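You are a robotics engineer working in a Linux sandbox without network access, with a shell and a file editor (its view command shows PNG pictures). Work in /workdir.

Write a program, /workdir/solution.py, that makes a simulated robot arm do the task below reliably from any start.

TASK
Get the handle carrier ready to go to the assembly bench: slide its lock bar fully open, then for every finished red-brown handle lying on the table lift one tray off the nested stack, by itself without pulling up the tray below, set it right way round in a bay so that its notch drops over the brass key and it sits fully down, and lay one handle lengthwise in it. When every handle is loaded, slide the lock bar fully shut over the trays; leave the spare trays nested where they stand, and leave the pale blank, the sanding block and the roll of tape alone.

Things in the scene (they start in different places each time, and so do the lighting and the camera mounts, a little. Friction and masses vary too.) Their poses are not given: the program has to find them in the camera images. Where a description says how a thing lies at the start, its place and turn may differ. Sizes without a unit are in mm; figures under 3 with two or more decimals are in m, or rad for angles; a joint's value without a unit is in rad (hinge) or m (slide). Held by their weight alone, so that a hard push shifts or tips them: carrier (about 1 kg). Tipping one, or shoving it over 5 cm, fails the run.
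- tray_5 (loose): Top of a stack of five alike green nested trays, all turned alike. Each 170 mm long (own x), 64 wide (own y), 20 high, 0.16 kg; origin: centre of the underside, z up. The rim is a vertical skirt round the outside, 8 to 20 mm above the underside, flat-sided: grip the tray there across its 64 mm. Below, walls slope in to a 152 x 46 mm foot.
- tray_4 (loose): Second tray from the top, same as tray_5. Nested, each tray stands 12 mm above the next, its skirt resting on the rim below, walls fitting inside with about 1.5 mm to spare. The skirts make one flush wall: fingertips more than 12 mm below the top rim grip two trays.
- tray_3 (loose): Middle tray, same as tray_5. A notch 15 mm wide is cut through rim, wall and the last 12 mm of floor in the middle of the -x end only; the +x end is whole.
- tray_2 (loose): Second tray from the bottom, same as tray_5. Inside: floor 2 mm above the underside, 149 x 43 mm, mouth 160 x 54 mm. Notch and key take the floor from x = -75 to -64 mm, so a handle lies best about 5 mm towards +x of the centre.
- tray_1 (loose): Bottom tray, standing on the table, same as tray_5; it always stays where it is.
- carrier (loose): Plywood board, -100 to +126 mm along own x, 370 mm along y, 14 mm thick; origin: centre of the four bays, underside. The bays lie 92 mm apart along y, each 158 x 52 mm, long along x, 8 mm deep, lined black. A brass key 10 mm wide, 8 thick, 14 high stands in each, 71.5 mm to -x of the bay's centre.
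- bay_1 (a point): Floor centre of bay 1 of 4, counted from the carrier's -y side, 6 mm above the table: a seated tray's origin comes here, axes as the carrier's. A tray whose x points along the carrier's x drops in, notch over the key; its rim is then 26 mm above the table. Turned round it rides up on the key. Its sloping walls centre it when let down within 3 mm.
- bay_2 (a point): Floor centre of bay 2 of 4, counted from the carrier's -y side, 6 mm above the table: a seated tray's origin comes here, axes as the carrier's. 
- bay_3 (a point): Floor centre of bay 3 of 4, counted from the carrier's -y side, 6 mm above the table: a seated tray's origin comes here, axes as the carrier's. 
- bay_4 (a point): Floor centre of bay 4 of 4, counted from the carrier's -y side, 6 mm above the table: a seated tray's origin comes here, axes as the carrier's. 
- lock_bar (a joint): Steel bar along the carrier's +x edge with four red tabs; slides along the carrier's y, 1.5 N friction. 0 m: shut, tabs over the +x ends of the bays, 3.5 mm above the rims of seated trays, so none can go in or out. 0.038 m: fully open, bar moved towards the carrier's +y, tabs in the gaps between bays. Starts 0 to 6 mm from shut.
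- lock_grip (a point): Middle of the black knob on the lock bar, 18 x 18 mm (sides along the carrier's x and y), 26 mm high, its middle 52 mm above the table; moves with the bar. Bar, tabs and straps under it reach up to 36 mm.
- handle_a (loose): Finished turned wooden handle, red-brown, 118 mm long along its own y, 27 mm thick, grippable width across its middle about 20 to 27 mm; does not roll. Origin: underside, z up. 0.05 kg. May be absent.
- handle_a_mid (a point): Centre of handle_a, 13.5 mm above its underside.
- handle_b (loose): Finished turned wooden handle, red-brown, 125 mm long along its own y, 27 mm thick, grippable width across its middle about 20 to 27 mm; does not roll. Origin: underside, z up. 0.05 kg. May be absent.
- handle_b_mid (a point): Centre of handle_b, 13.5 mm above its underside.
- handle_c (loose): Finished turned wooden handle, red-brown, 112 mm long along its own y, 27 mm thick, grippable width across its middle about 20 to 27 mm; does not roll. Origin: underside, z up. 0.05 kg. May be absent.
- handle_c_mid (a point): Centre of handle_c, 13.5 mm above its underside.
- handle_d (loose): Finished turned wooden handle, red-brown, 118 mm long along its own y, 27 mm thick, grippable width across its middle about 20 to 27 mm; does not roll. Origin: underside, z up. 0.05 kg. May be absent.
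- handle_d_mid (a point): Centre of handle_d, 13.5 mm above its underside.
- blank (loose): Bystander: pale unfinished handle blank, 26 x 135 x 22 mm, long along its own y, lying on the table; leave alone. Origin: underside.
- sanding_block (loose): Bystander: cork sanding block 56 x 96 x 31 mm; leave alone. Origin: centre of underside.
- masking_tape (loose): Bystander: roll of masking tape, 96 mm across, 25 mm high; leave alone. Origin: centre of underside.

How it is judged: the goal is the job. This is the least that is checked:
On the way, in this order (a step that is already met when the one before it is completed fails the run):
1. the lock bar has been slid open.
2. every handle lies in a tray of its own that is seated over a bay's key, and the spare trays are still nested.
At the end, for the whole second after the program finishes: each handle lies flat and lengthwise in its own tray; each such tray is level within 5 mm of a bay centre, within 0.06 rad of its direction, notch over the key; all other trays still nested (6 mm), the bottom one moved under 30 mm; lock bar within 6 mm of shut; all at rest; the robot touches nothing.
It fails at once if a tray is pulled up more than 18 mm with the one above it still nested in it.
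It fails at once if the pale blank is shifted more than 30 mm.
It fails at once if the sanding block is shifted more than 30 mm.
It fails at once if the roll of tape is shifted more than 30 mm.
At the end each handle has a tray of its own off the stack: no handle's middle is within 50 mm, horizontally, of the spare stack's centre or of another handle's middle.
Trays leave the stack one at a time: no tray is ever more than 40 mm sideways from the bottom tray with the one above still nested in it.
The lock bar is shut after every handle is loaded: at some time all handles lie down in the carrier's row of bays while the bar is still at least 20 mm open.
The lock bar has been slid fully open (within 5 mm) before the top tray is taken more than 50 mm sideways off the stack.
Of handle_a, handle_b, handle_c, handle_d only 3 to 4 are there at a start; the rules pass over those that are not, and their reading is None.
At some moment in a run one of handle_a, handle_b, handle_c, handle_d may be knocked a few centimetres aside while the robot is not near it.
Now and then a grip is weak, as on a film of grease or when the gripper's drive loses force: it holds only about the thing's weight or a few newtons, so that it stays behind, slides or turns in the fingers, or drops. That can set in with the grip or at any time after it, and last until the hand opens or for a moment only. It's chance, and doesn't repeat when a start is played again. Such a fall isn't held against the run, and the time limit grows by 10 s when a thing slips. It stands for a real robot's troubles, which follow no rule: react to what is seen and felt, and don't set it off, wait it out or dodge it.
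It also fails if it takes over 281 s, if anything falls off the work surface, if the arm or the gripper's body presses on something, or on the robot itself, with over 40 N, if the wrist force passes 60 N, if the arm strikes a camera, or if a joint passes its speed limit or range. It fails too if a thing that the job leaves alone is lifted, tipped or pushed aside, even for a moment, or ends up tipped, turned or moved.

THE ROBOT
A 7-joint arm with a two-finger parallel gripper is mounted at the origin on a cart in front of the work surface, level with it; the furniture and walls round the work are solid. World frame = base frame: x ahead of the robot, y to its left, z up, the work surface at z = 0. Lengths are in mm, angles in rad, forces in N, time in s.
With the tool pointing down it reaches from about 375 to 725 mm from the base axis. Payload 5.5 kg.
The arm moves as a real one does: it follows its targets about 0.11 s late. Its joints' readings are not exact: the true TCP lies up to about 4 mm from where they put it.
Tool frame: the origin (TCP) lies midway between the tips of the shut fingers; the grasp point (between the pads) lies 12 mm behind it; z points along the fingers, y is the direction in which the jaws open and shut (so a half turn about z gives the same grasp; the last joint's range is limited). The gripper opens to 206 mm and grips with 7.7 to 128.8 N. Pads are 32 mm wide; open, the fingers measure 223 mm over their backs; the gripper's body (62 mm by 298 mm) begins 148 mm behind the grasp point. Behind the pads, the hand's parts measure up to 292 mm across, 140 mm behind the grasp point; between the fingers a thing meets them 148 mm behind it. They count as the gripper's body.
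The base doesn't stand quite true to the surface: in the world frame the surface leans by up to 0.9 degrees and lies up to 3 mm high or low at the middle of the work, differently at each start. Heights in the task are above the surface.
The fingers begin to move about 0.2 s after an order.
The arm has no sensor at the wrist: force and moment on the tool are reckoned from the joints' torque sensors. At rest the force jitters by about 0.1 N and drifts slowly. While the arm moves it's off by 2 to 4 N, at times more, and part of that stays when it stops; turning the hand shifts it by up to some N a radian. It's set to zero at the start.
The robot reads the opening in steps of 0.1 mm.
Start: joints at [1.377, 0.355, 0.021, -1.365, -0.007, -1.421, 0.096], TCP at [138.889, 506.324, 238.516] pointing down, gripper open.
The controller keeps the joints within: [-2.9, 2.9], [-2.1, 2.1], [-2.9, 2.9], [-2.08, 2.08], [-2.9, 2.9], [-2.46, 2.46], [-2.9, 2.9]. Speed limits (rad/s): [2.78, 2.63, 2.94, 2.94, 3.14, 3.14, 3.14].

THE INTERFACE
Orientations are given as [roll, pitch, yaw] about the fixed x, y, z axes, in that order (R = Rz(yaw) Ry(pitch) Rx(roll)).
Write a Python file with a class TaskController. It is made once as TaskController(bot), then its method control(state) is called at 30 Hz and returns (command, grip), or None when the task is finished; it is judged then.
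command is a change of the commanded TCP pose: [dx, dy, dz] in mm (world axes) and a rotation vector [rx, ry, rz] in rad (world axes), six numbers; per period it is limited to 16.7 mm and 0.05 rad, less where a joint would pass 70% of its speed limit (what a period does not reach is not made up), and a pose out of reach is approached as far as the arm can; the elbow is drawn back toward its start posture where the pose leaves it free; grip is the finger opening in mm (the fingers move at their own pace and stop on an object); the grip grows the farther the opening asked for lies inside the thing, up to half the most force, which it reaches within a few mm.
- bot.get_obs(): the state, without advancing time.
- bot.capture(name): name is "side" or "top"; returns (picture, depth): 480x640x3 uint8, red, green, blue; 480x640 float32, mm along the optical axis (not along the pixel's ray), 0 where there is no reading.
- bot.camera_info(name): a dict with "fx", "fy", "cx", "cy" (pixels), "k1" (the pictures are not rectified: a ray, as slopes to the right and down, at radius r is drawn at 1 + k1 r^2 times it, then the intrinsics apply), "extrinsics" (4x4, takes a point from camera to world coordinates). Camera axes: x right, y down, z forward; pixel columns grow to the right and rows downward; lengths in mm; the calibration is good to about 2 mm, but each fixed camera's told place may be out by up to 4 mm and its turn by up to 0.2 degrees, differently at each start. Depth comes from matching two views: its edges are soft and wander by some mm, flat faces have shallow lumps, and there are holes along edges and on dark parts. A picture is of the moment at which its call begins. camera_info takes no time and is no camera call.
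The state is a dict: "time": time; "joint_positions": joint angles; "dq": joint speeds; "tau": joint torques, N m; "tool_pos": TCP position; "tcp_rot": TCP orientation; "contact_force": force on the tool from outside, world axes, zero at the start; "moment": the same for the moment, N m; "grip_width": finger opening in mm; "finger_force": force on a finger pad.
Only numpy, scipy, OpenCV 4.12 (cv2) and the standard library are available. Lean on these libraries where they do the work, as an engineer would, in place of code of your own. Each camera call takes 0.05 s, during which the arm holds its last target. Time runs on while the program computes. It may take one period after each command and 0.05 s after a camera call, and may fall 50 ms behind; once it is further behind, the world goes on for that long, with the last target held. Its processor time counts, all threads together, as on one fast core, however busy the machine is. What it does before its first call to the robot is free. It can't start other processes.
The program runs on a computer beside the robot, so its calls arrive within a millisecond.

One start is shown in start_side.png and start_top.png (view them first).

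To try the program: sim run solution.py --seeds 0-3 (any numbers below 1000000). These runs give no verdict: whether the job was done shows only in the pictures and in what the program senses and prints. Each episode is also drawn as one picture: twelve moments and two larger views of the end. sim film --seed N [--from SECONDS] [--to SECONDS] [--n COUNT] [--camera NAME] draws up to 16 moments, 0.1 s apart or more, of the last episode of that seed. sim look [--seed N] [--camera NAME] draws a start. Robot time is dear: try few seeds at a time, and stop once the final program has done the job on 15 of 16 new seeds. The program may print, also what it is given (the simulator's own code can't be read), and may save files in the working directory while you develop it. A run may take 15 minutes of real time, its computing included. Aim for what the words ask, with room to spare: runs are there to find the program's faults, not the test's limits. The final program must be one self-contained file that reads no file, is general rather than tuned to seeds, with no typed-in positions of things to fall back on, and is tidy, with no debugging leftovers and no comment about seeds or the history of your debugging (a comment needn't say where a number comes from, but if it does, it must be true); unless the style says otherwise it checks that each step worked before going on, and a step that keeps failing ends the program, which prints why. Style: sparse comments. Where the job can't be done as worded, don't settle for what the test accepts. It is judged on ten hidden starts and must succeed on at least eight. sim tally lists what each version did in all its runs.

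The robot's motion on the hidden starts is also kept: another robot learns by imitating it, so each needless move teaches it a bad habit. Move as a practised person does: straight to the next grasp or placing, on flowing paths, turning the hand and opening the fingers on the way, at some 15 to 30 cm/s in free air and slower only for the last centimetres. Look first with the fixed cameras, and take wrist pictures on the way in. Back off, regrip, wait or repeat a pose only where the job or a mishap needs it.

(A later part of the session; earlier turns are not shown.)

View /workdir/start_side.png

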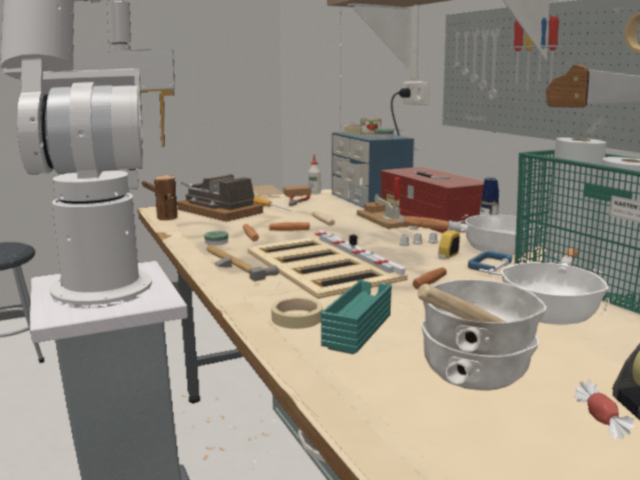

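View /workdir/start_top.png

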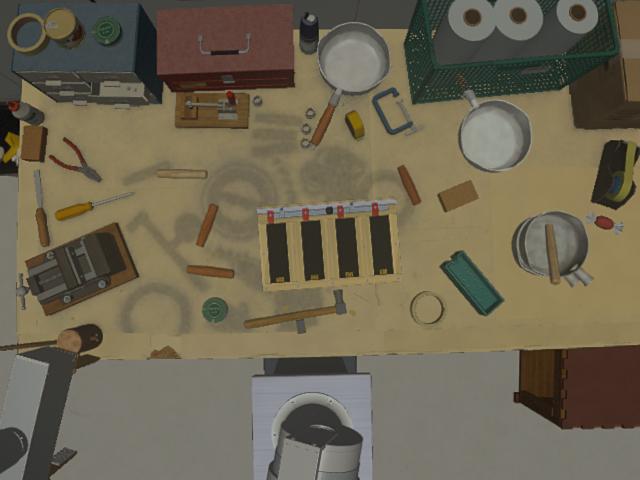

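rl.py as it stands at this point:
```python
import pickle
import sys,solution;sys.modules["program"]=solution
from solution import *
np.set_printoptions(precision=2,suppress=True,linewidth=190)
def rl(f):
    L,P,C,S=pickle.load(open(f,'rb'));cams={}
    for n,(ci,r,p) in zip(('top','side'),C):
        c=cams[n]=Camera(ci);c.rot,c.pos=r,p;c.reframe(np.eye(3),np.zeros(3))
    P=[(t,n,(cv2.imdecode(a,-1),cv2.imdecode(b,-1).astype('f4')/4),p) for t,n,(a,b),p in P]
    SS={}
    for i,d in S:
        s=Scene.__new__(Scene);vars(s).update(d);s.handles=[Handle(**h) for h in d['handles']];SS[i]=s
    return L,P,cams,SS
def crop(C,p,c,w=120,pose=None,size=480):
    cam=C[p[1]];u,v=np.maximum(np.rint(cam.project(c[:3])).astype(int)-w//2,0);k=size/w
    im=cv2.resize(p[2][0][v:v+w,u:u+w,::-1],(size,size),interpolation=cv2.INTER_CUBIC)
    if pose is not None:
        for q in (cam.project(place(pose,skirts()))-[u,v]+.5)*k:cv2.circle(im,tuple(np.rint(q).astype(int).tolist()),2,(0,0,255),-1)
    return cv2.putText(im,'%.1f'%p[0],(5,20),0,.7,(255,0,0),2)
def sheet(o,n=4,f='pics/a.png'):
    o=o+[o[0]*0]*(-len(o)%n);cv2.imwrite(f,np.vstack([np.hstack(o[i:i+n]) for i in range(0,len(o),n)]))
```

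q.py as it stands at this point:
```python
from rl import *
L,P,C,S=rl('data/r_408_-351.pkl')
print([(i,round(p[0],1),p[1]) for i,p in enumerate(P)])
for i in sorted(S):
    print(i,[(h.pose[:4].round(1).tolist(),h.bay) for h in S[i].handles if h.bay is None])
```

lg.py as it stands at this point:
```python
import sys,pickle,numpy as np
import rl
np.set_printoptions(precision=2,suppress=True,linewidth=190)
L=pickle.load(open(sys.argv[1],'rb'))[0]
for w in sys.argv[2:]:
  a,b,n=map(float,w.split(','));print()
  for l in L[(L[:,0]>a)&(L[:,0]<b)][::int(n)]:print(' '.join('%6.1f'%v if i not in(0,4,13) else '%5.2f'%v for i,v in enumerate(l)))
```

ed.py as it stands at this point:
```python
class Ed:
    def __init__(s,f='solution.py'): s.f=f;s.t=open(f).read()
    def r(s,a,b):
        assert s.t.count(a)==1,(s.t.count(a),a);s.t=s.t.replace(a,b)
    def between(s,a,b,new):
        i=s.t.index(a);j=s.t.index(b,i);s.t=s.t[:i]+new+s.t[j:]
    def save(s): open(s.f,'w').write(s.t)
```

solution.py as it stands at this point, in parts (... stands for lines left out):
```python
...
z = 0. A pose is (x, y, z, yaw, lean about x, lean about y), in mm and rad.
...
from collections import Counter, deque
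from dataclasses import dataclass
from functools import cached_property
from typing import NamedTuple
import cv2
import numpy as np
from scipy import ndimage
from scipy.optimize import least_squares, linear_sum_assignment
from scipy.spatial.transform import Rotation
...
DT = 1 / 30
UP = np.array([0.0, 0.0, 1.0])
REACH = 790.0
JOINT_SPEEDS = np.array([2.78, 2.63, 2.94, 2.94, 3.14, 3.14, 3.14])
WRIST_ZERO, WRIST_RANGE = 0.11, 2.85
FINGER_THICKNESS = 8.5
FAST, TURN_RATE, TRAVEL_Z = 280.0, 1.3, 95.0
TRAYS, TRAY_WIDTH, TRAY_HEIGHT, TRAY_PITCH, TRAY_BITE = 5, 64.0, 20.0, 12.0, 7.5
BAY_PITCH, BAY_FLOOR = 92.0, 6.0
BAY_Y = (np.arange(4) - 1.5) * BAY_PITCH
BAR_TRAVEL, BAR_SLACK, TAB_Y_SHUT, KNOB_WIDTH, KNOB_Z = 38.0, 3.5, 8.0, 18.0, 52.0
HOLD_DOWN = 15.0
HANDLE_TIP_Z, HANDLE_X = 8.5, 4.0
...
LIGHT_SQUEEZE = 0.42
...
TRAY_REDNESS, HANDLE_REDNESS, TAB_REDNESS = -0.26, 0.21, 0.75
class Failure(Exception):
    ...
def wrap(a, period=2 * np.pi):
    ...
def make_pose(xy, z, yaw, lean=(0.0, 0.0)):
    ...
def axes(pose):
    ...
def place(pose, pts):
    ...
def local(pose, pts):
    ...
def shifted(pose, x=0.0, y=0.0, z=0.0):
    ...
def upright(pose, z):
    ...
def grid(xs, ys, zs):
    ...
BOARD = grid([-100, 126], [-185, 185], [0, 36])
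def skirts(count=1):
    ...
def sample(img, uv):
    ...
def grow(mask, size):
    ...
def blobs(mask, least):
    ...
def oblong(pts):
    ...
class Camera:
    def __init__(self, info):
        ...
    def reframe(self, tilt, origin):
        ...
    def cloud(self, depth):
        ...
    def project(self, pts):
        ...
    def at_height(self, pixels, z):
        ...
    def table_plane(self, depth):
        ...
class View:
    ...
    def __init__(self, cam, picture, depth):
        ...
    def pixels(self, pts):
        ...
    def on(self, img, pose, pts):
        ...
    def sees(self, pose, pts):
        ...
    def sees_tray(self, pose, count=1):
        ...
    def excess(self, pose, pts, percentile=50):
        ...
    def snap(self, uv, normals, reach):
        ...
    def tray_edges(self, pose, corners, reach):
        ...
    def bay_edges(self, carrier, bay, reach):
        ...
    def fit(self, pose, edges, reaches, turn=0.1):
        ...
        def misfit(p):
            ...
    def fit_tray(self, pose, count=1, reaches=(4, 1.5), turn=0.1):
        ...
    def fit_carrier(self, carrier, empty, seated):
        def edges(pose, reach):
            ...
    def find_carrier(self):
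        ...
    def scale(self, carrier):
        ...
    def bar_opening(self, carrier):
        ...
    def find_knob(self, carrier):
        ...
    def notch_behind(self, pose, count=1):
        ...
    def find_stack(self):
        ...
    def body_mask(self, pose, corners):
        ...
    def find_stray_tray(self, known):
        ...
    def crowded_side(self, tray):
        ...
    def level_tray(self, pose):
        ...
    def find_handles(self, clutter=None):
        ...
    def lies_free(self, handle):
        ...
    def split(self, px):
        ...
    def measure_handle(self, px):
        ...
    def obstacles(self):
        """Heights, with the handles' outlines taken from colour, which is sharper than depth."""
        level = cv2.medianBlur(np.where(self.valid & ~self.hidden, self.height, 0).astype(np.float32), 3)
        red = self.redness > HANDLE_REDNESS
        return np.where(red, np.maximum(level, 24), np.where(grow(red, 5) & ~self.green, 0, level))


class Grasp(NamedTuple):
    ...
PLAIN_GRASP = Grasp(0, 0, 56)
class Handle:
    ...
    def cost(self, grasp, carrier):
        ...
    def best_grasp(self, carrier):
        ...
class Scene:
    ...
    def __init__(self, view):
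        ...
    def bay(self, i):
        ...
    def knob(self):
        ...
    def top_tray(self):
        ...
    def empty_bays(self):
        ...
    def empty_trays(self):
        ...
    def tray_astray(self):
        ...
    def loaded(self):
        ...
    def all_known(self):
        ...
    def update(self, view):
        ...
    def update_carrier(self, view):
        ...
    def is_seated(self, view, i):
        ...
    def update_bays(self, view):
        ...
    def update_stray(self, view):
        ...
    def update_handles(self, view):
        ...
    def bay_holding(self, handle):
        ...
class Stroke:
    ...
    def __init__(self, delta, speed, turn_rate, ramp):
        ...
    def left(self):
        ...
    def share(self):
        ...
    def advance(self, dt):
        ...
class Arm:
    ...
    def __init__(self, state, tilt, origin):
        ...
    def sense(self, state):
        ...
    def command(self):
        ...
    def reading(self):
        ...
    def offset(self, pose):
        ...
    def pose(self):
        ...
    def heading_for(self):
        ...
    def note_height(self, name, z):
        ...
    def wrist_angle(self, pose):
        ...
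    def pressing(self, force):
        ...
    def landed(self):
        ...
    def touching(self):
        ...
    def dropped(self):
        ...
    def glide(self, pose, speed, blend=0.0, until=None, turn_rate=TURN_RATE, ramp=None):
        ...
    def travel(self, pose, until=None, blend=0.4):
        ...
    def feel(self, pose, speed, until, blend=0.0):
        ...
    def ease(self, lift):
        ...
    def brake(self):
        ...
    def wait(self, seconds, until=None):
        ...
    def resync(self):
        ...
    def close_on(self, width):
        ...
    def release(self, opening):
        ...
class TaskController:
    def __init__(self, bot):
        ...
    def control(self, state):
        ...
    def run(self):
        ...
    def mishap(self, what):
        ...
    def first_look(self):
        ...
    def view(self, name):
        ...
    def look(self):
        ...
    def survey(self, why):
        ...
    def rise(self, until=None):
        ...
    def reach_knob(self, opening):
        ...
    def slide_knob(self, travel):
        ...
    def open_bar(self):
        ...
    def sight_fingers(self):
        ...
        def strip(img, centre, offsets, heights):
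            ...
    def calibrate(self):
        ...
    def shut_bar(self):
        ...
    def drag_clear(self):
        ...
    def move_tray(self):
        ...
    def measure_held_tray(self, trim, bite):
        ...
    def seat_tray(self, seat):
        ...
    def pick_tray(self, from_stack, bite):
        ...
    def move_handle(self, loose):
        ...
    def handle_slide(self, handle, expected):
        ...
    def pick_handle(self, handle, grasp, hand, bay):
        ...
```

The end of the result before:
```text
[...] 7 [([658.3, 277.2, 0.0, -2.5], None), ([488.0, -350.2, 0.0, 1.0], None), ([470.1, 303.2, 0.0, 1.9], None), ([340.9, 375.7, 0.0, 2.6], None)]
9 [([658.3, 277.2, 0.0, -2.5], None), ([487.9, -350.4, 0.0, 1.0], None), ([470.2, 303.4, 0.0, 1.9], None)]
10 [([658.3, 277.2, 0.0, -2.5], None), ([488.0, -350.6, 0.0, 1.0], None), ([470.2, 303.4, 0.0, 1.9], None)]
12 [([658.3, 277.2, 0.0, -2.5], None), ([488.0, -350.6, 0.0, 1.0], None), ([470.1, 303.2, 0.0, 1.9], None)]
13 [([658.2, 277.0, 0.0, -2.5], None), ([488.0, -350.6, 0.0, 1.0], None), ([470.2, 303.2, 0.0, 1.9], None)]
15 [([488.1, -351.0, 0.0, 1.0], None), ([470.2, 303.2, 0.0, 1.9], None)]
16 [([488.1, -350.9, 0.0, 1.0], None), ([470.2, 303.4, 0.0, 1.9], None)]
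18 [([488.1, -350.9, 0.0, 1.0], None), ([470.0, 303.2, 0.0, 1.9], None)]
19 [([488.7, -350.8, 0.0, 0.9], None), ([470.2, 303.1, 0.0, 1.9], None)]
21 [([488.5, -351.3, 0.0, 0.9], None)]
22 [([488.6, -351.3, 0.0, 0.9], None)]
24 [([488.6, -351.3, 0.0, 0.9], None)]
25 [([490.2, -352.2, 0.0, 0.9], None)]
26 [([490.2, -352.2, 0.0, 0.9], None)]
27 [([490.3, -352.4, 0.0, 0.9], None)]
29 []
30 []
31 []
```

```bash
cd /workdir && cat > q.py <<'E'
from rl import *
L,P,C,S=rl('data/r_408_-351.pkl')
h=[h for h in S[25].handles if h.bay is None][0]
o=[crop(C,P[i],h.pose,110) for i in (1,9,19,25,26,27)]
sheet(o,3)
for i in (21,24,25):
  v=View(C['top'],*P[i][2]);h=[h for h in S[i if i!=21 else 22].handles if h.bay is None][0];h.view=v
  print(i,h.pose,h.length,S[25].stack)
  for op in (56,46,37):print(op,[round(h.cost(Grasp(x,0,op),S[25].carrier),1) for x in (-50,-40,-28,-14,0,14,28,40,50)])
  print([round(h.cost(Grasp(0,y,h.length+20,12,True),S[25].carrier),1) for y in (-11,-6,0,6,11)])
E
python q.py; python lg.py data/r_408_-351.pkl 78.8,80.2,2 86.9,88.3,2
```

View /workdir/pics/a.png

```text
21 [ 488.55 -351.29    0.      0.94    0.      0.  ] 123.38563771007922 [ 410.7  -353.62    0.     -2.45    0.      0.  ]
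56 [np.float64(25.4), np.float64(22.6), np.float64(20.6), np.float64(17.9), np.float64(15.1), np.float64(15.9), np.float64(16.5), np.float64(17.1), np.float64(7.5)]
46 [np.float64(25.9), np.float64(25.2), np.float64(24.4), np.float64(23.1), np.float64(21.1), np.float64(21.2), np.float64(20.8), np.float64(21.6), np.float64(15.1)]
37 [np.float64(26.6), np.float64(26.4), np.float64(26.4), np.float64(25.6), np.float64(24.6), np.float64(25.6), np.float64(25.8), np.float64(24.6), np.float64(13.0)]
[7, 7, 7, 7, 7]
24 [ 488.55 -351.29    0.      0.94    0.      0.  ] 123.38563771007922 [ 410.7  -353.62    0.     -2.45    0.      0.  ]
56 [np.float64(14.7), np.float64(10.5), np.float64(7.0), np.float64(3.7), np.float64(0.4), 1.4, 2.8, 4.0, 5.0]
46 [np.float64(11.4), np.float64(10.4), np.float64(13.4), np.float64(12.0), np.float64(10.6), np.float64(14.5), np.float64(5.5), 5.0, 6.0]
37 [np.float64(12.1), np.float64(11.1), np.float64(14.3), np.float64(17.3), np.float64(15.9), np.float64(17.0), np.float64(18.2), np.float64(14.9), 6.9]
[7, 7, 7, 7, 7]
25 [ 490.2  -352.2     0.      0.91    0.      0.  ] 123.73150494158368 [ 410.7  -353.62    0.     -2.45    0.      0.  ]
56 [np.float64(7.3), np.float64(7.3), np.float64(5.1), np.float64(3.9), np.float64(3.6), 1.4, 17.8, 4.0, 5.0]
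46 [6.0, np.float64(9.1), np.float64(11.5), np.float64(10.0), np.float64(8.8), np.float64(8.8), 18.8, 5.0, 6.0]
37 [6.9, np.float64(8.7), np.float64(12.5), np.float64(15.3), np.float64(15.7), np.float64(17.1), np.float64(31.8), 5.9, 6.9]
[7, 7, 7, 7, 7]

78.83  506.5 -335.1   17.8  0.91   -0.0    0.4    1.7    0.7    0.5    1.9   56.0   56.0  0.00
78.89  506.5 -335.1   17.2  0.91   -0.0    0.4    1.6    0.8    0.2    2.0   56.0   56.0  0.00
78.96  506.5 -335.1   16.4  0.91    0.0    0.4    1.7    0.8    0.2    2.2   56.0   56.0  0.00
79.03  506.5 -335.1   15.6  0.91    0.1    0.4    1.9    0.7    0.2    2.4   56.0   56.0  0.07
79.09  506.5 -335.1   20.3  0.91    0.2    0.3   -3.5    1.2    0.6    8.2   56.0   56.0  3.07
79.16  506.5 -335.1   21.3  0.91    0.6    0.2   -4.2   -0.0   -0.3    3.8   56.0   56.0  0.97
79.22  506.5 -335.1   23.9  0.91    1.8   -0.3   -5.8    0.7   -0.5    1.0   56.0   56.0  0.00
79.29  506.5 -335.1   28.4  0.91    1.3    0.1   -9.3    0.4   -0.4    0.1   56.0   56.0  0.00
79.36  506.5 -335.1   35.0  0.91    0.1    0.8  -13.8    0.5   -0.0   -0.9   56.0   56.0  0.00
79.42  506.5 -335.1   43.3  0.91   -0.9    1.3  -17.8    0.1    1.1   -2.3   56.0   56.0  0.00
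79.49  506.5 -335.1   52.7  0.91   -1.2    1.3  -20.1    0.2    1.0   -1.8   56.0   56.0  0.00
79.56  506.5 -335.1   62.6  0.91   -0.8    1.0  -20.3   -0.2    0.5   -1.6   56.0   56.0  0.00
79.62  506.5 -335.1   71.8  0.91    0.1    0.4  -18.7    0.0    0.5   -0.2   56.0   56.0  0.00
79.69  506.5 -334.9   79.8  0.91    1.0   -0.4  -15.9   -0.3    1.0   -0.1   56.0   56.0  0.00
79.76  506.3 -333.8   86.0  0.91    1.7   -2.0  -12.1   -1.0    0.7   -0.1   56.0   56.0  0.00
79.83  506.0 -331.0   90.3  0.91    2.4   -4.8   -8.2   -0.5   -0.0   -0.3   56.0   56.0  0.00
79.89  505.4 -325.7   92.8  0.91    3.1   -9.0   -4.6    0.0   -0.3    0.4   56.0   56.0  0.00
79.96  504.4 -317.5   94.2  0.91    4.0  -14.5   -1.9   -0.4   -0.2    0.9   56.0   56.0  0.00
80.03  503.1 -306.4   95.0  0.91    5.7  -21.1    0.2    0.5   -2.9    0.9   56.0   56.0  0.00
80.09  501.5 -292.6   96.0  0.91    4.3  -26.0    0.4   -0.8   -2.9    1.7   56.0   56.0  0.00
80.16  499.7 -276.4   97.1  0.91    2.7  -29.7   -0.9   -0.3   -1.5    1.1   56.0   56.0  0.00

86.91  497.9 -346.2   17.8  0.91    0.2    0.4    1.7    0.6    0.2    2.3   56.0   56.0  0.00
86.97  497.9 -346.2   17.2  0.91    0.1    0.4    1.7    0.5    0.1    1.8   56.0   56.0  0.00
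87.04  497.9 -346.2   16.4  0.91    0.1    0.4    1.8    0.2   -0.3    1.9   56.0   56.0  0.00
87.11  497.9 -346.2   15.6  0.91    0.1    0.4    1.9   -0.1    0.0    1.9   56.0   56.0  0.02
87.17  497.9 -346.2   20.3  0.91    0.2    0.3   -3.5    0.3    0.5    7.2   56.0   56.0  2.91
87.24  497.9 -346.2   21.3  0.91    0.2    0.3   -4.6   -0.0    1.2    8.1   56.0   56.0  3.23
87.31  497.9 -346.2   23.9  0.91    0.2    0.3   -7.2    1.0    0.5    8.9   56.0   56.0  3.42
87.38  497.9 -346.2   28.4  0.91   -0.6    0.8  -11.5    1.9   -0.6    5.1   56.0   56.0  1.80
87.44  497.9 -346.2   35.0  0.91   -2.5    2.0  -16.7    1.1   -0.3   -0.7   56.0   56.0  0.00
87.51  497.9 -346.2   43.3  0.91   -3.9    2.9  -20.7   -0.3   -0.0   -2.5   56.0   56.0  0.00
87.58  497.9 -346.2   52.8  0.91   -3.4    2.5  -22.3   -0.7    0.1   -1.8   56.0   56.0  0.00
87.64  497.9 -346.2   62.6  0.91   -1.8    1.5  -21.7    0.1    0.4   -0.9   56.0   56.0  0.00
87.71  497.9 -346.2   71.9  0.91   -0.2    0.5  -19.4    0.4    0.2   -0.4   56.0   56.0  0.00
87.78  497.9 -346.0   79.8  0.91    1.1   -0.4  -16.2    0.3    0.4    1.7   56.0   56.0  0.00
87.84  497.8 -344.9   86.0  0.91    1.8   -1.9  -12.4   -0.6    0.9    0.3   56.0   56.0  0.00
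87.91  497.5 -342.0   90.3  0.91    2.2   -4.6   -8.5   -0.3    0.2    0.9   56.0   56.0  0.00
87.97  497.0 -336.7   92.8  0.91    2.5   -9.1   -5.0    0.8    0.7    0.2   56.0   56.0  0.00
88.04  496.1 -328.6   94.1  0.91    2.6  -16.2   -2.0    0.1   -0.0    0.1   56.0   56.0  0.00
88.11  495.0 -317.5   95.0  0.91    3.8  -23.8    0.1    1.2   -1.3    0.1   56.0   56.0  0.00
88.17  493.6 -303.6   96.0  0.91    3.1  -28.1    0.2    0.8   -0.8    0.9   56.0   56.0  0.00
88.24  492.0 -287.4   97.1  0.91    1.9  -31.5   -1.1    1.0   -1.3   -0.2   56.0   56.0  0.00
```

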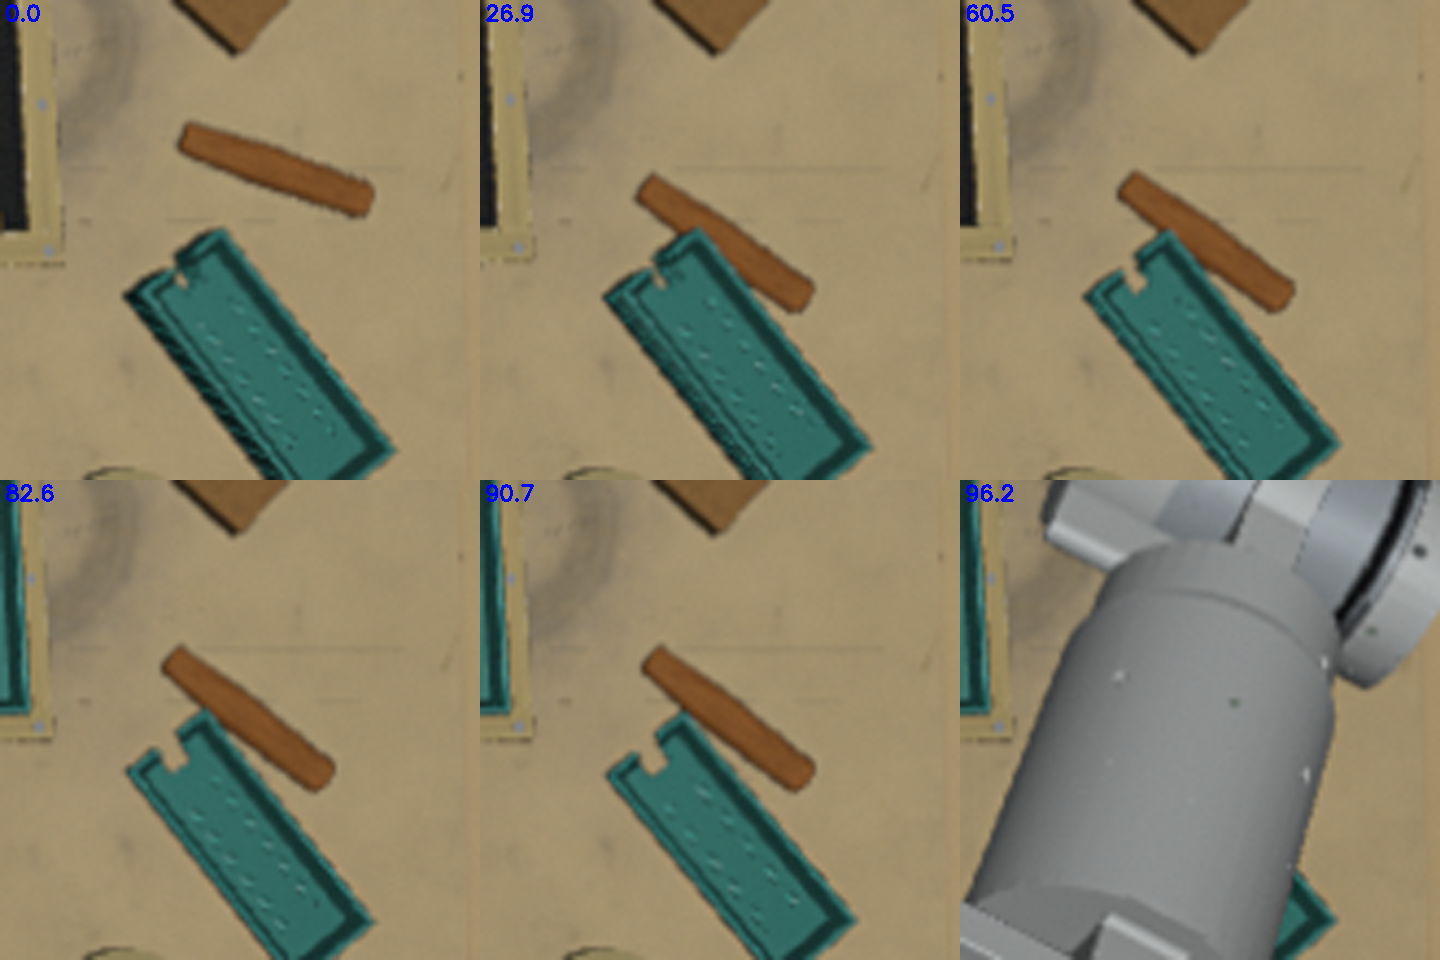

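```bash
cd /workdir && cp solution.py v19.py && python - <<'E'
from ed import Ed
e=Ed()
e.r('''"""Heights, with the handles' outlines taken from colour, which is sharper than depth."""''','''"""Heights, with the outlines of handles and trays taken from colour, which is sharper than depth."""''')
e.r('''        return np.where(red, np.maximum(level, 24), np.where(grow(red, 5) & ~self.green, 0, level))
''','''        return np.select([red, self.green, grow(red, 5)],
                         [np.maximum(level, 24), np.maximum(level, TRAY_HEIGHT), 0], level)
''')
e.save()
E
diff v19.py solution.py; sed -i 's/round(h.cost(\(.*\)),1) for/round(float(h.cost(\1)),1) for/' q.py; echo "  print(h.best_grasp(S[25].carrier))" >> q.py; python q.py
```

```text
426c426
<         """Heights, with the handles' outlines taken from colour, which is sharper than depth."""
---
>         """Heights, with the outlines of handles and trays taken from colour, which is sharper than depth."""
429c429,430
<         return np.where(red, np.maximum(level, 24), np.where(grow(red, 5) & ~self.green, 0, level))
---
>         return np.select([red, self.green, grow(red, 5)],
>                          [np.maximum(level, 24), np.maximum(level, TRAY_HEIGHT), 0], level)
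21 [ 488.55 -351.29    0.      0.94    0.      0.  ] 123.38563771007922 [ 410.7  -353.62    0.     -2.45    0.      0.  ]
56 [25.4, 23.5, 22.3, 20.9, 19.5, 20.9, 22.3, 23.5, 7.5]
46 [25.9, 25.2, 24.4, 23.1, 21.1, 21.9, 23.3, 24.5, 20.9]
37 [26.6, 26.4, 26.4, 25.6, 24.6, 25.6, 25.8, 25.4, 13.4]
[7.0, 7.0, 7.0, 7.0, 7.0]
Grasp(x=0, y=0, opening=np.float64(143.3856377100792), tip_z=12, by_ends=True)
24 [ 488.55 -351.29    0.      0.94    0.      0.  ] 123.38563771007922 [ 410.7  -353.62    0.     -2.45    0.      0.  ]
56 [24.5, 23.5, 22.3, 20.9, 19.5, 20.9, 22.3, 23.5, 5.0]
46 [25.5, 24.5, 23.3, 21.9, 20.5, 21.9, 23.3, 24.5, 25.5]
37 [26.4, 25.4, 24.2, 22.8, 21.4, 22.8, 24.2, 25.4, 19.3]
[7.0, 7.0, 7.0, 7.0, 7.0]
Grasp(x=50, y=0, opening=56, tip_z=8.5, by_ends=False)
25 [ 490.2  -352.2     0.      0.91    0.      0.  ] 123.73150494158368 [ 410.7  -353.62    0.     -2.45    0.      0.  ]
56 [24.5, 23.5, 22.3, 20.9, 19.5, 20.9, 37.3, 23.5, 5.0]
46 [25.5, 24.5, 23.3, 21.9, 20.5, 21.9, 38.3, 24.5, 6.0]
37 [26.4, 25.4, 24.2, 22.8, 21.4, 22.8, 39.2, 25.4, 6.9]
[7.0, 7.0, 7.0, 7.0, 7.0]
Grasp(x=50, y=0, opening=56, tip_z=8.5, by_ends=False)
```

```bash
cd /workdir && sim run solution.py --seeds 1003; sim run solution.py --seeds 2000-2007
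```

```text
seed 1003: ran (99.89 s, 0.07 s of it while the program computed)
  peaks (forces smoothed over 0.04 s; joint_speed as a share of its limit): {'wrist_N': 34.91, 'joint_speed': 0.52}
  printed:
    the tray slipped out
    done: 4 handles loaded, lock bar shut
seed 1003 drawn, picture: /workdir/pics/film_143_1003.png
1 run
seed 2000: ran (91.94 s, 0.14 s of it while the program computed)
  peaks (forces smoothed over 0.04 s; joint_speed as a share of its limit): {'wrist_N': 27.91, 'joint_speed': 0.27}
  printed:
    done: 4 handles loaded, lock bar shut
seed 2001: ran (74.0 s, 0.13 s of it while the program computed)
  peaks (forces smoothed over 0.04 s; joint_speed as a share of its limit): {'wrist_N': 29.33, 'joint_speed': 0.49}
  printed:
    done: 3 handles loaded, lock bar shut
seed 2002: ran (71.02 s, 0.15 s of it while the program computed)
  peaks (forces smoothed over 0.04 s; joint_speed as a share of its limit): {'wrist_N': 30.29, 'joint_speed': 0.35}
  printed:
    done: 3 handles loaded, lock bar shut
seed 2003: ran (89.72 s, 0.15 s of it while the program computed)
  peaks (forces smoothed over 0.04 s; joint_speed as a share of its limit): {'wrist_N': 29.11, 'joint_speed': 0.4}
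  printed:
    done: 4 handles loaded, lock bar shut
seed 2004: ran (106.07 s, 0.12 s of it while the program computed)
  peaks (forces smoothed over 0.04 s; joint_speed as a share of its limit): {'wrist_N': 31.6, 'joint_speed': 0.3}
  printed:
    done: 4 handles loaded, lock bar shut
seed 2005: ran (80.55 s, 0.08 s of it while the program computed)
  peaks (forces smoothed over 0.04 s; joint_speed as a share of its limit): {'wrist_N': 29.27, 'joint_speed': 0.44}
  printed:
    the tray slipped out
    done: 3 handles loaded, lock bar shut
seed 2006: ran (99.92 s, 0.08 s of it while the program computed)
  peaks (forces smoothed over 0.04 s; joint_speed as a share of its limit): {'wrist_N': 30.63, 'joint_speed': 0.48}
  printed:
    the tray slipped out
    done: 3 handles loaded, lock bar shut
seed 2007: ran (72.21 s, 0.07 s of it while the program computed)
  peaks (forces smoothed over 0.04 s; joint_speed as a share of its limit): {'wrist_N': 23.25, 'joint_speed': 0.59}
  printed:
    done: 3 handles loaded, lock bar shut
seed 2000 drawn, picture: /workdir/pics/film_151_2000.png
seed 2001 drawn, picture: /workdir/pics/film_151_2001.png
seed 2002 drawn, picture: /workdir/pics/film_151_2002.png
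seed 2003 drawn, picture: /workdir/pics/film_151_2003.png
seed 2004 drawn, picture: /workdir/pics/film_151_2004.png
seed 2005 drawn, picture: /workdir/pics/film_151_2005.png
seed 2006 drawn, picture: /workdir/pics/film_151_2006.png
seed 2007 drawn, picture: /workdir/pics/film_151_2007.png
8 run
```

```bash
cd /workdir && sim run solution.py --seeds 2008-2015; sim tally | tail -3; python - <<'E'
import cv2,glob,numpy as np
o=[cv2.imread(sorted(glob.glob(f'pics/film_*_{s}.png'))[-1])[770:1030,100:500] for s in range(2000,2016)]
cv2.imwrite('pics/a.png',np.vstack([np.hstack(o[i:i+4]) for i in range(0,16,4)]))
E
```

View /workdir/pics/a.png

```text
seed 2008: ran (70.77 s, 0.1 s of it while the program computed)
  peaks (forces smoothed over 0.04 s; joint_speed as a share of its limit): {'wrist_N': 30.51, 'joint_speed': 0.54}
  printed:
    done: 3 handles loaded, lock bar shut
seed 2009: ran (126.12 s, 0.09 s of it while the program computed)
  peaks (forces smoothed over 0.04 s; joint_speed as a share of its limit): {'wrist_N': 26.35, 'joint_speed': 0.33}
  printed:
    the tray slipped out
    done: 4 handles loaded, lock bar shut
seed 2010: ran (88.63 s, 0.09 s of it while the program computed)
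  peaks (forces smoothed over 0.04 s; joint_speed as a share of its limit): {'wrist_N': 26.99, 'joint_speed': 0.24}
  printed:
    done: 4 handles loaded, lock bar shut
seed 2011: ran (70.6 s, 0.1 s of it while the program computed)
  peaks (forces smoothed over 0.04 s; joint_speed as a share of its limit): {'wrist_N': 24.69, 'joint_speed': 0.4}
  printed:
    done: 3 handles loaded, lock bar shut
seed 2012: ran (88.51 s, 0.09 s of it while the program computed)
  peaks (forces smoothed over 0.04 s; joint_speed as a share of its limit): {'wrist_N': 21.28, 'joint_speed': 0.35}
  printed:
    done: 3 handles loaded, lock bar shut
seed 2013: ran (95.75 s, 0.08 s of it while the program computed)
  peaks (forces smoothed over 0.04 s; joint_speed as a share of its limit): {'wrist_N': 27.22, 'joint_speed': 0.33}
  printed:
    the tray slipped out
    done: 4 handles loaded, lock bar shut
seed 2014: ran (71.83 s, 0.09 s of it while the program computed)
  peaks (forces smoothed over 0.04 s; joint_speed as a share of its limit): {'wrist_N': 30.5, 'joint_speed': 0.53}
  printed:
    done: 3 handles loaded, lock bar shut
seed 2015: ran (70.34 s, 0.07 s of it while the program computed)
  peaks (forces smoothed over 0.04 s; joint_speed as a share of its limit): {'wrist_N': 28.98, 'joint_speed': 0.26}
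  printed:
    done: 3 handles loaded, lock bar shut
seed 2008 drawn, picture: /workdir/pics/film_159_2008.png
seed 2009 drawn, picture: /workdir/pics/film_159_2009.png
seed 2010 drawn, picture: /workdir/pics/film_159_2010.png
seed 2011 drawn, picture: /workdir/pics/film_159_2011.png
seed 2012 drawn, picture: /workdir/pics/film_159_2012.png
seed 2013 drawn, picture: /workdir/pics/film_159_2013.png
seed 2014 drawn, picture: /workdir/pics/film_159_2014.png
seed 2015 drawn, picture: /workdir/pics/film_159_2015.png
8 run
version 19, solution.py: 8 runs, on seeds 1000-1007; peak wrist force 35 N, highest fall 2 mm, largest shift of a thing to be left alone 7 mm
version 20, dbg.py: 3 runs, on seeds 1003-1004,1006; peak wrist force 35 N, highest fall 0 mm, largest shift of a thing to be left alone 6 mm
version 21, solution.py as it stands: 17 runs, on seeds 1003,2000-2015; peak wrist force 35 N, highest fall 17 mm, largest shift of a thing to be left alone 7 mm
```

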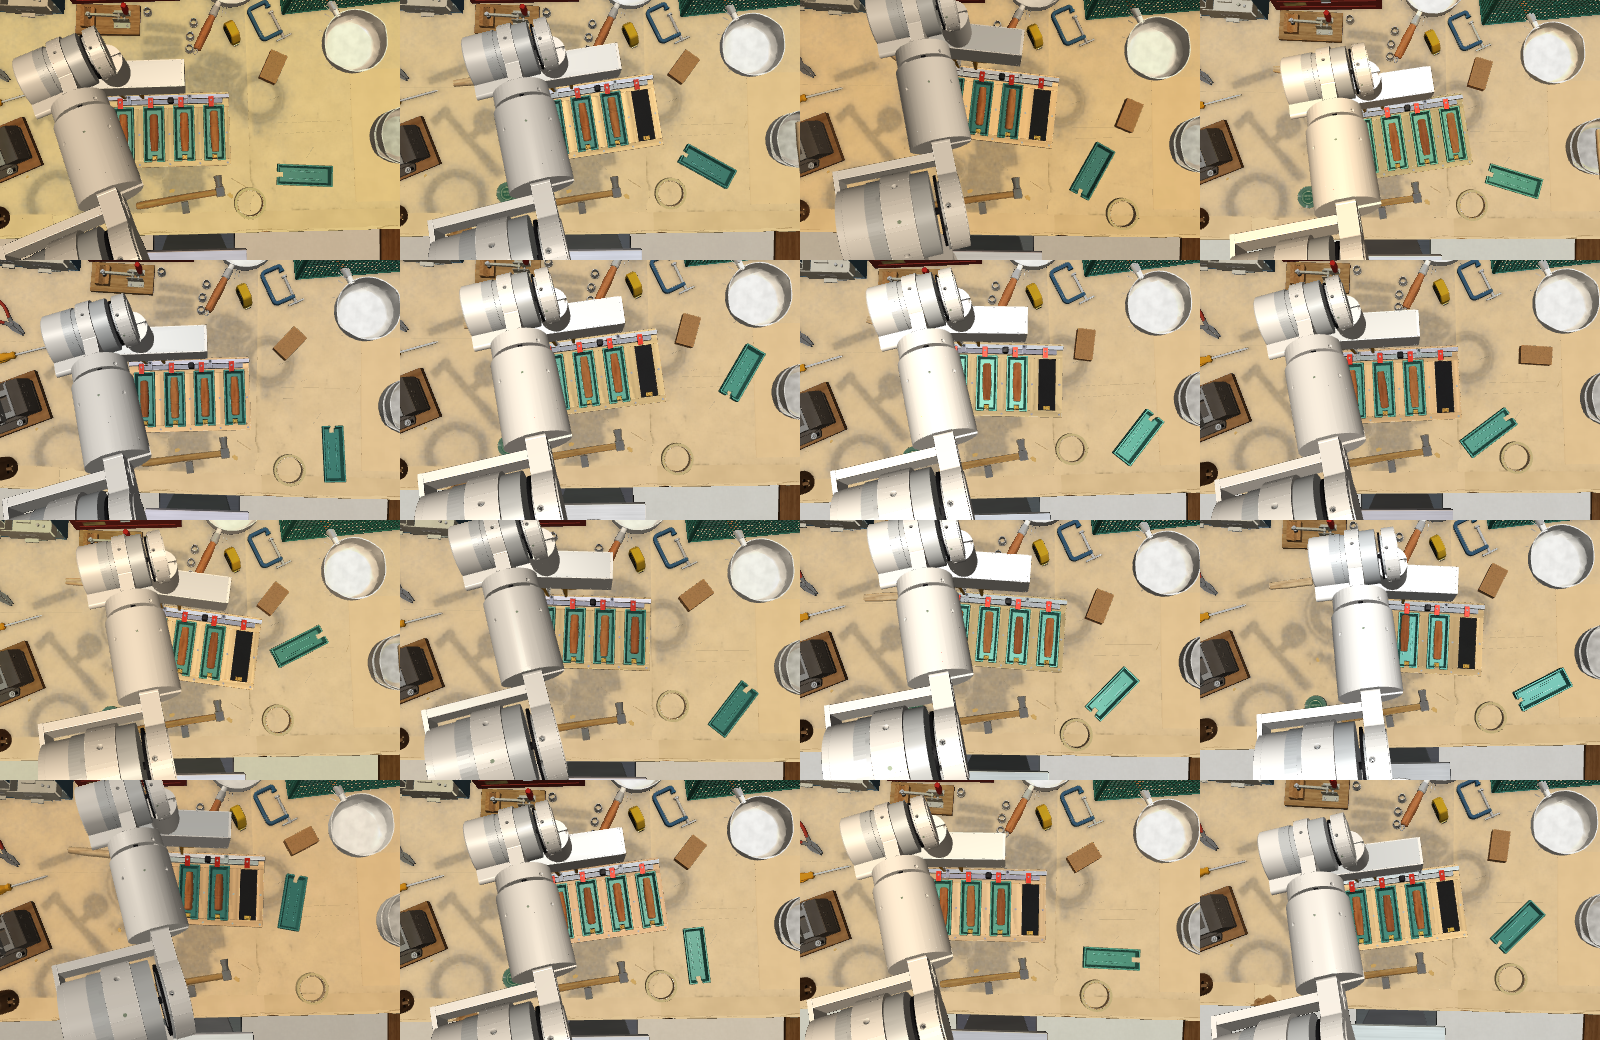

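```bash
cd /workdir && python - <<'E'
import cv2,glob,numpy as np,os
ims=[cv2.imread(sorted(glob.glob(f'pics/film_*_{s}.png'))[-1]) for s in range(2000,2016)]
print(ims[0].shape)
W=ims[0].shape[1]
o=[cv2.resize(i[720:,W//2:],(480,330),interpolation=cv2.INTER_AREA) for i in ims]
cv2.imwrite('pics/b.png',np.vstack([np.hstack(o[i:i+4]) for i in range(0,16,4)]))
from rl import *
o=[]
for f in sorted(glob.glob('data/r_*.pkl'),key=os.path.getmtime)[-3:]:
    L,P,C,S=rl(f);k=sorted(S);print(f,(S[k[-1]].stack-S[k[0]].stack)[:4],(S[k[-1]].carrier-S[k[0]].carrier)[:4])
    a,b=P[1][2][0],[p for p in P if p[1]=='top'][-1][2][0]
    o.append(np.vstack([a[...,::-1],np.clip(cv2.absdiff(a,b).astype(int)*3,0,255).astype('u1')]))
cv2.imwrite('pics/a.png',np.hstack(o))
E
python -m pyflakes solution.py 2>&1 | head; grep -n -i "seed\|debug\|open(" solution.py
```

View /workdir/pics/b.png

View /workdir/pics/a.png

```text
(1125, 1200, 3)
data/r_360_-383.pkl [0.65 0.02 0.   0.  ] [1.87 4.89 0.   0.01]
data/r_572_-224.pkl [-0.15  0.31  0.   -0.  ] [0.11 3.64 0.   0.  ]
data/r_408_-351.pkl [ 2.29 -2.27  0.    0.03] [1.23 7.25 0.   0.01]
```

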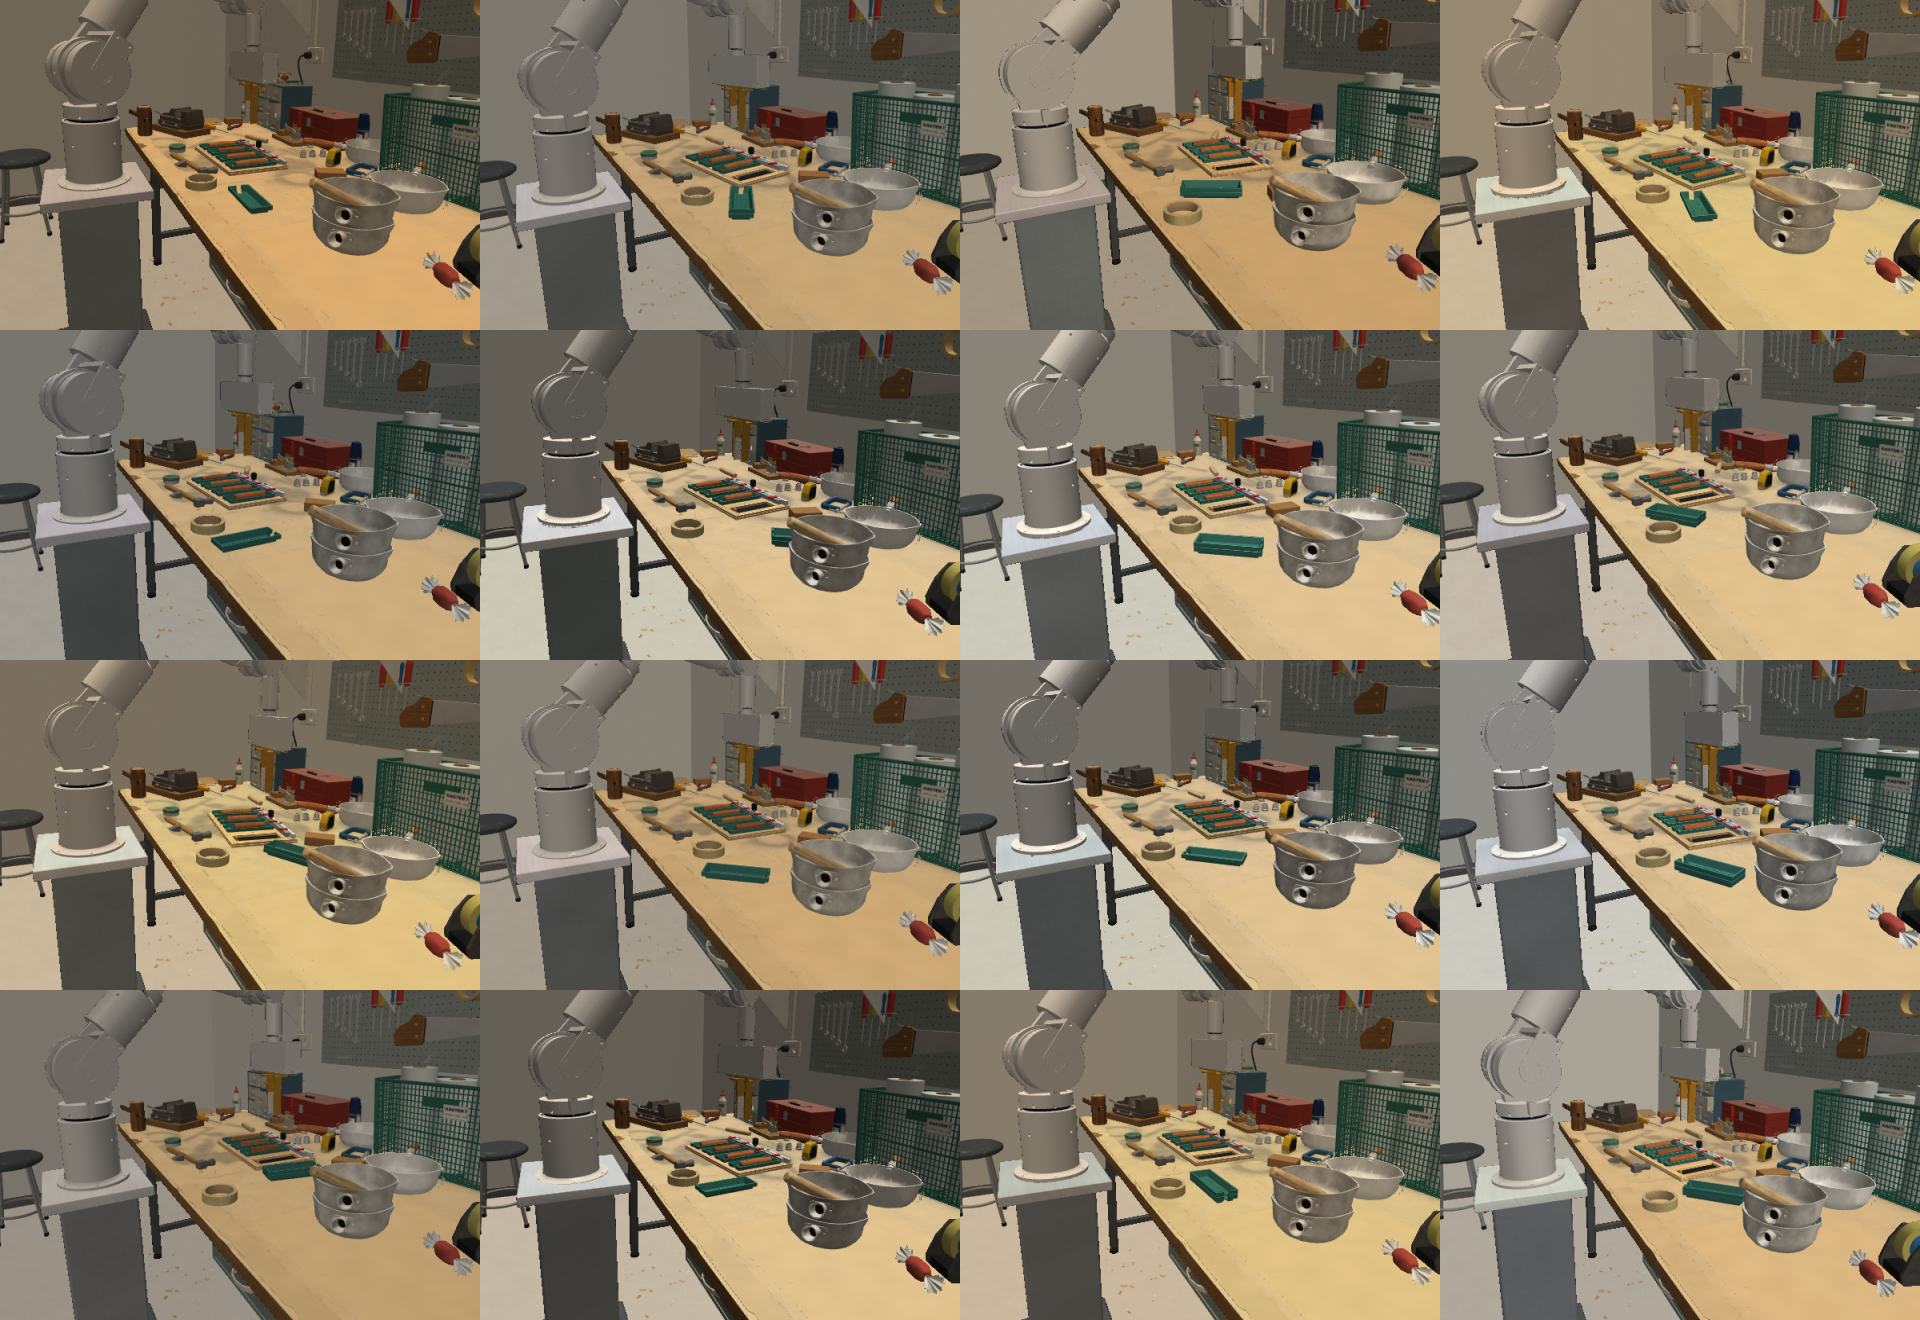

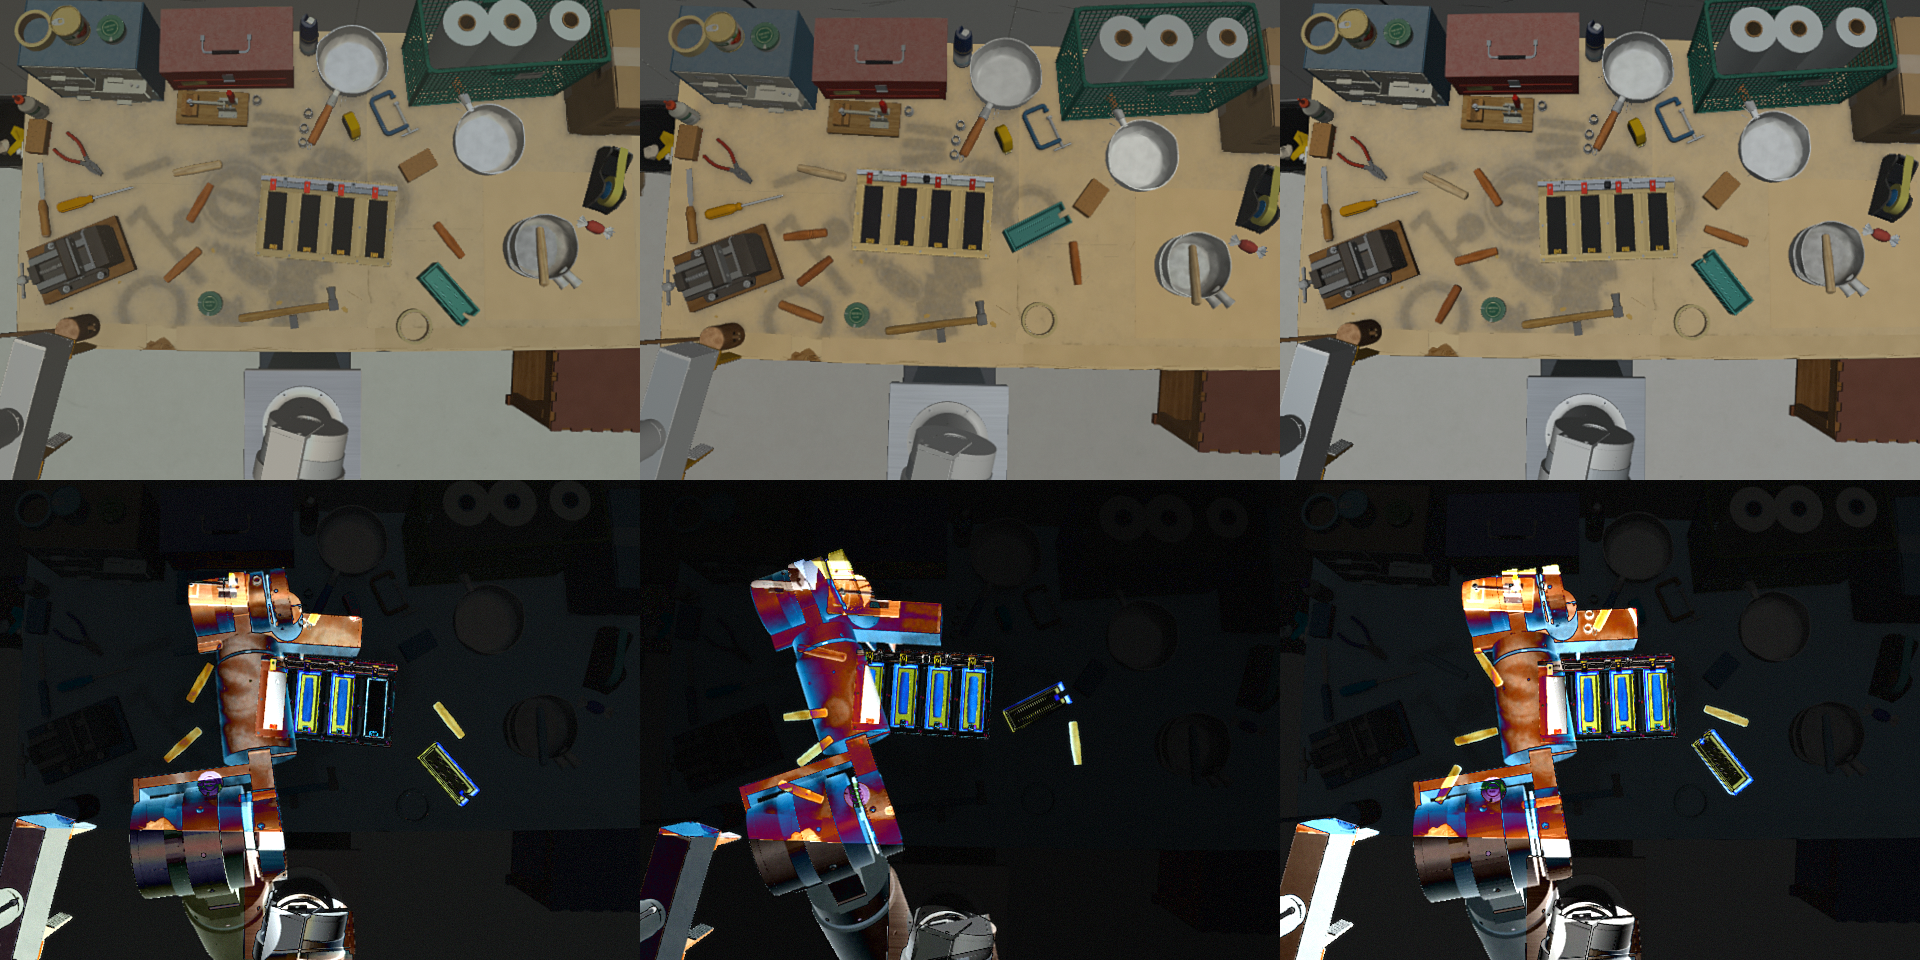

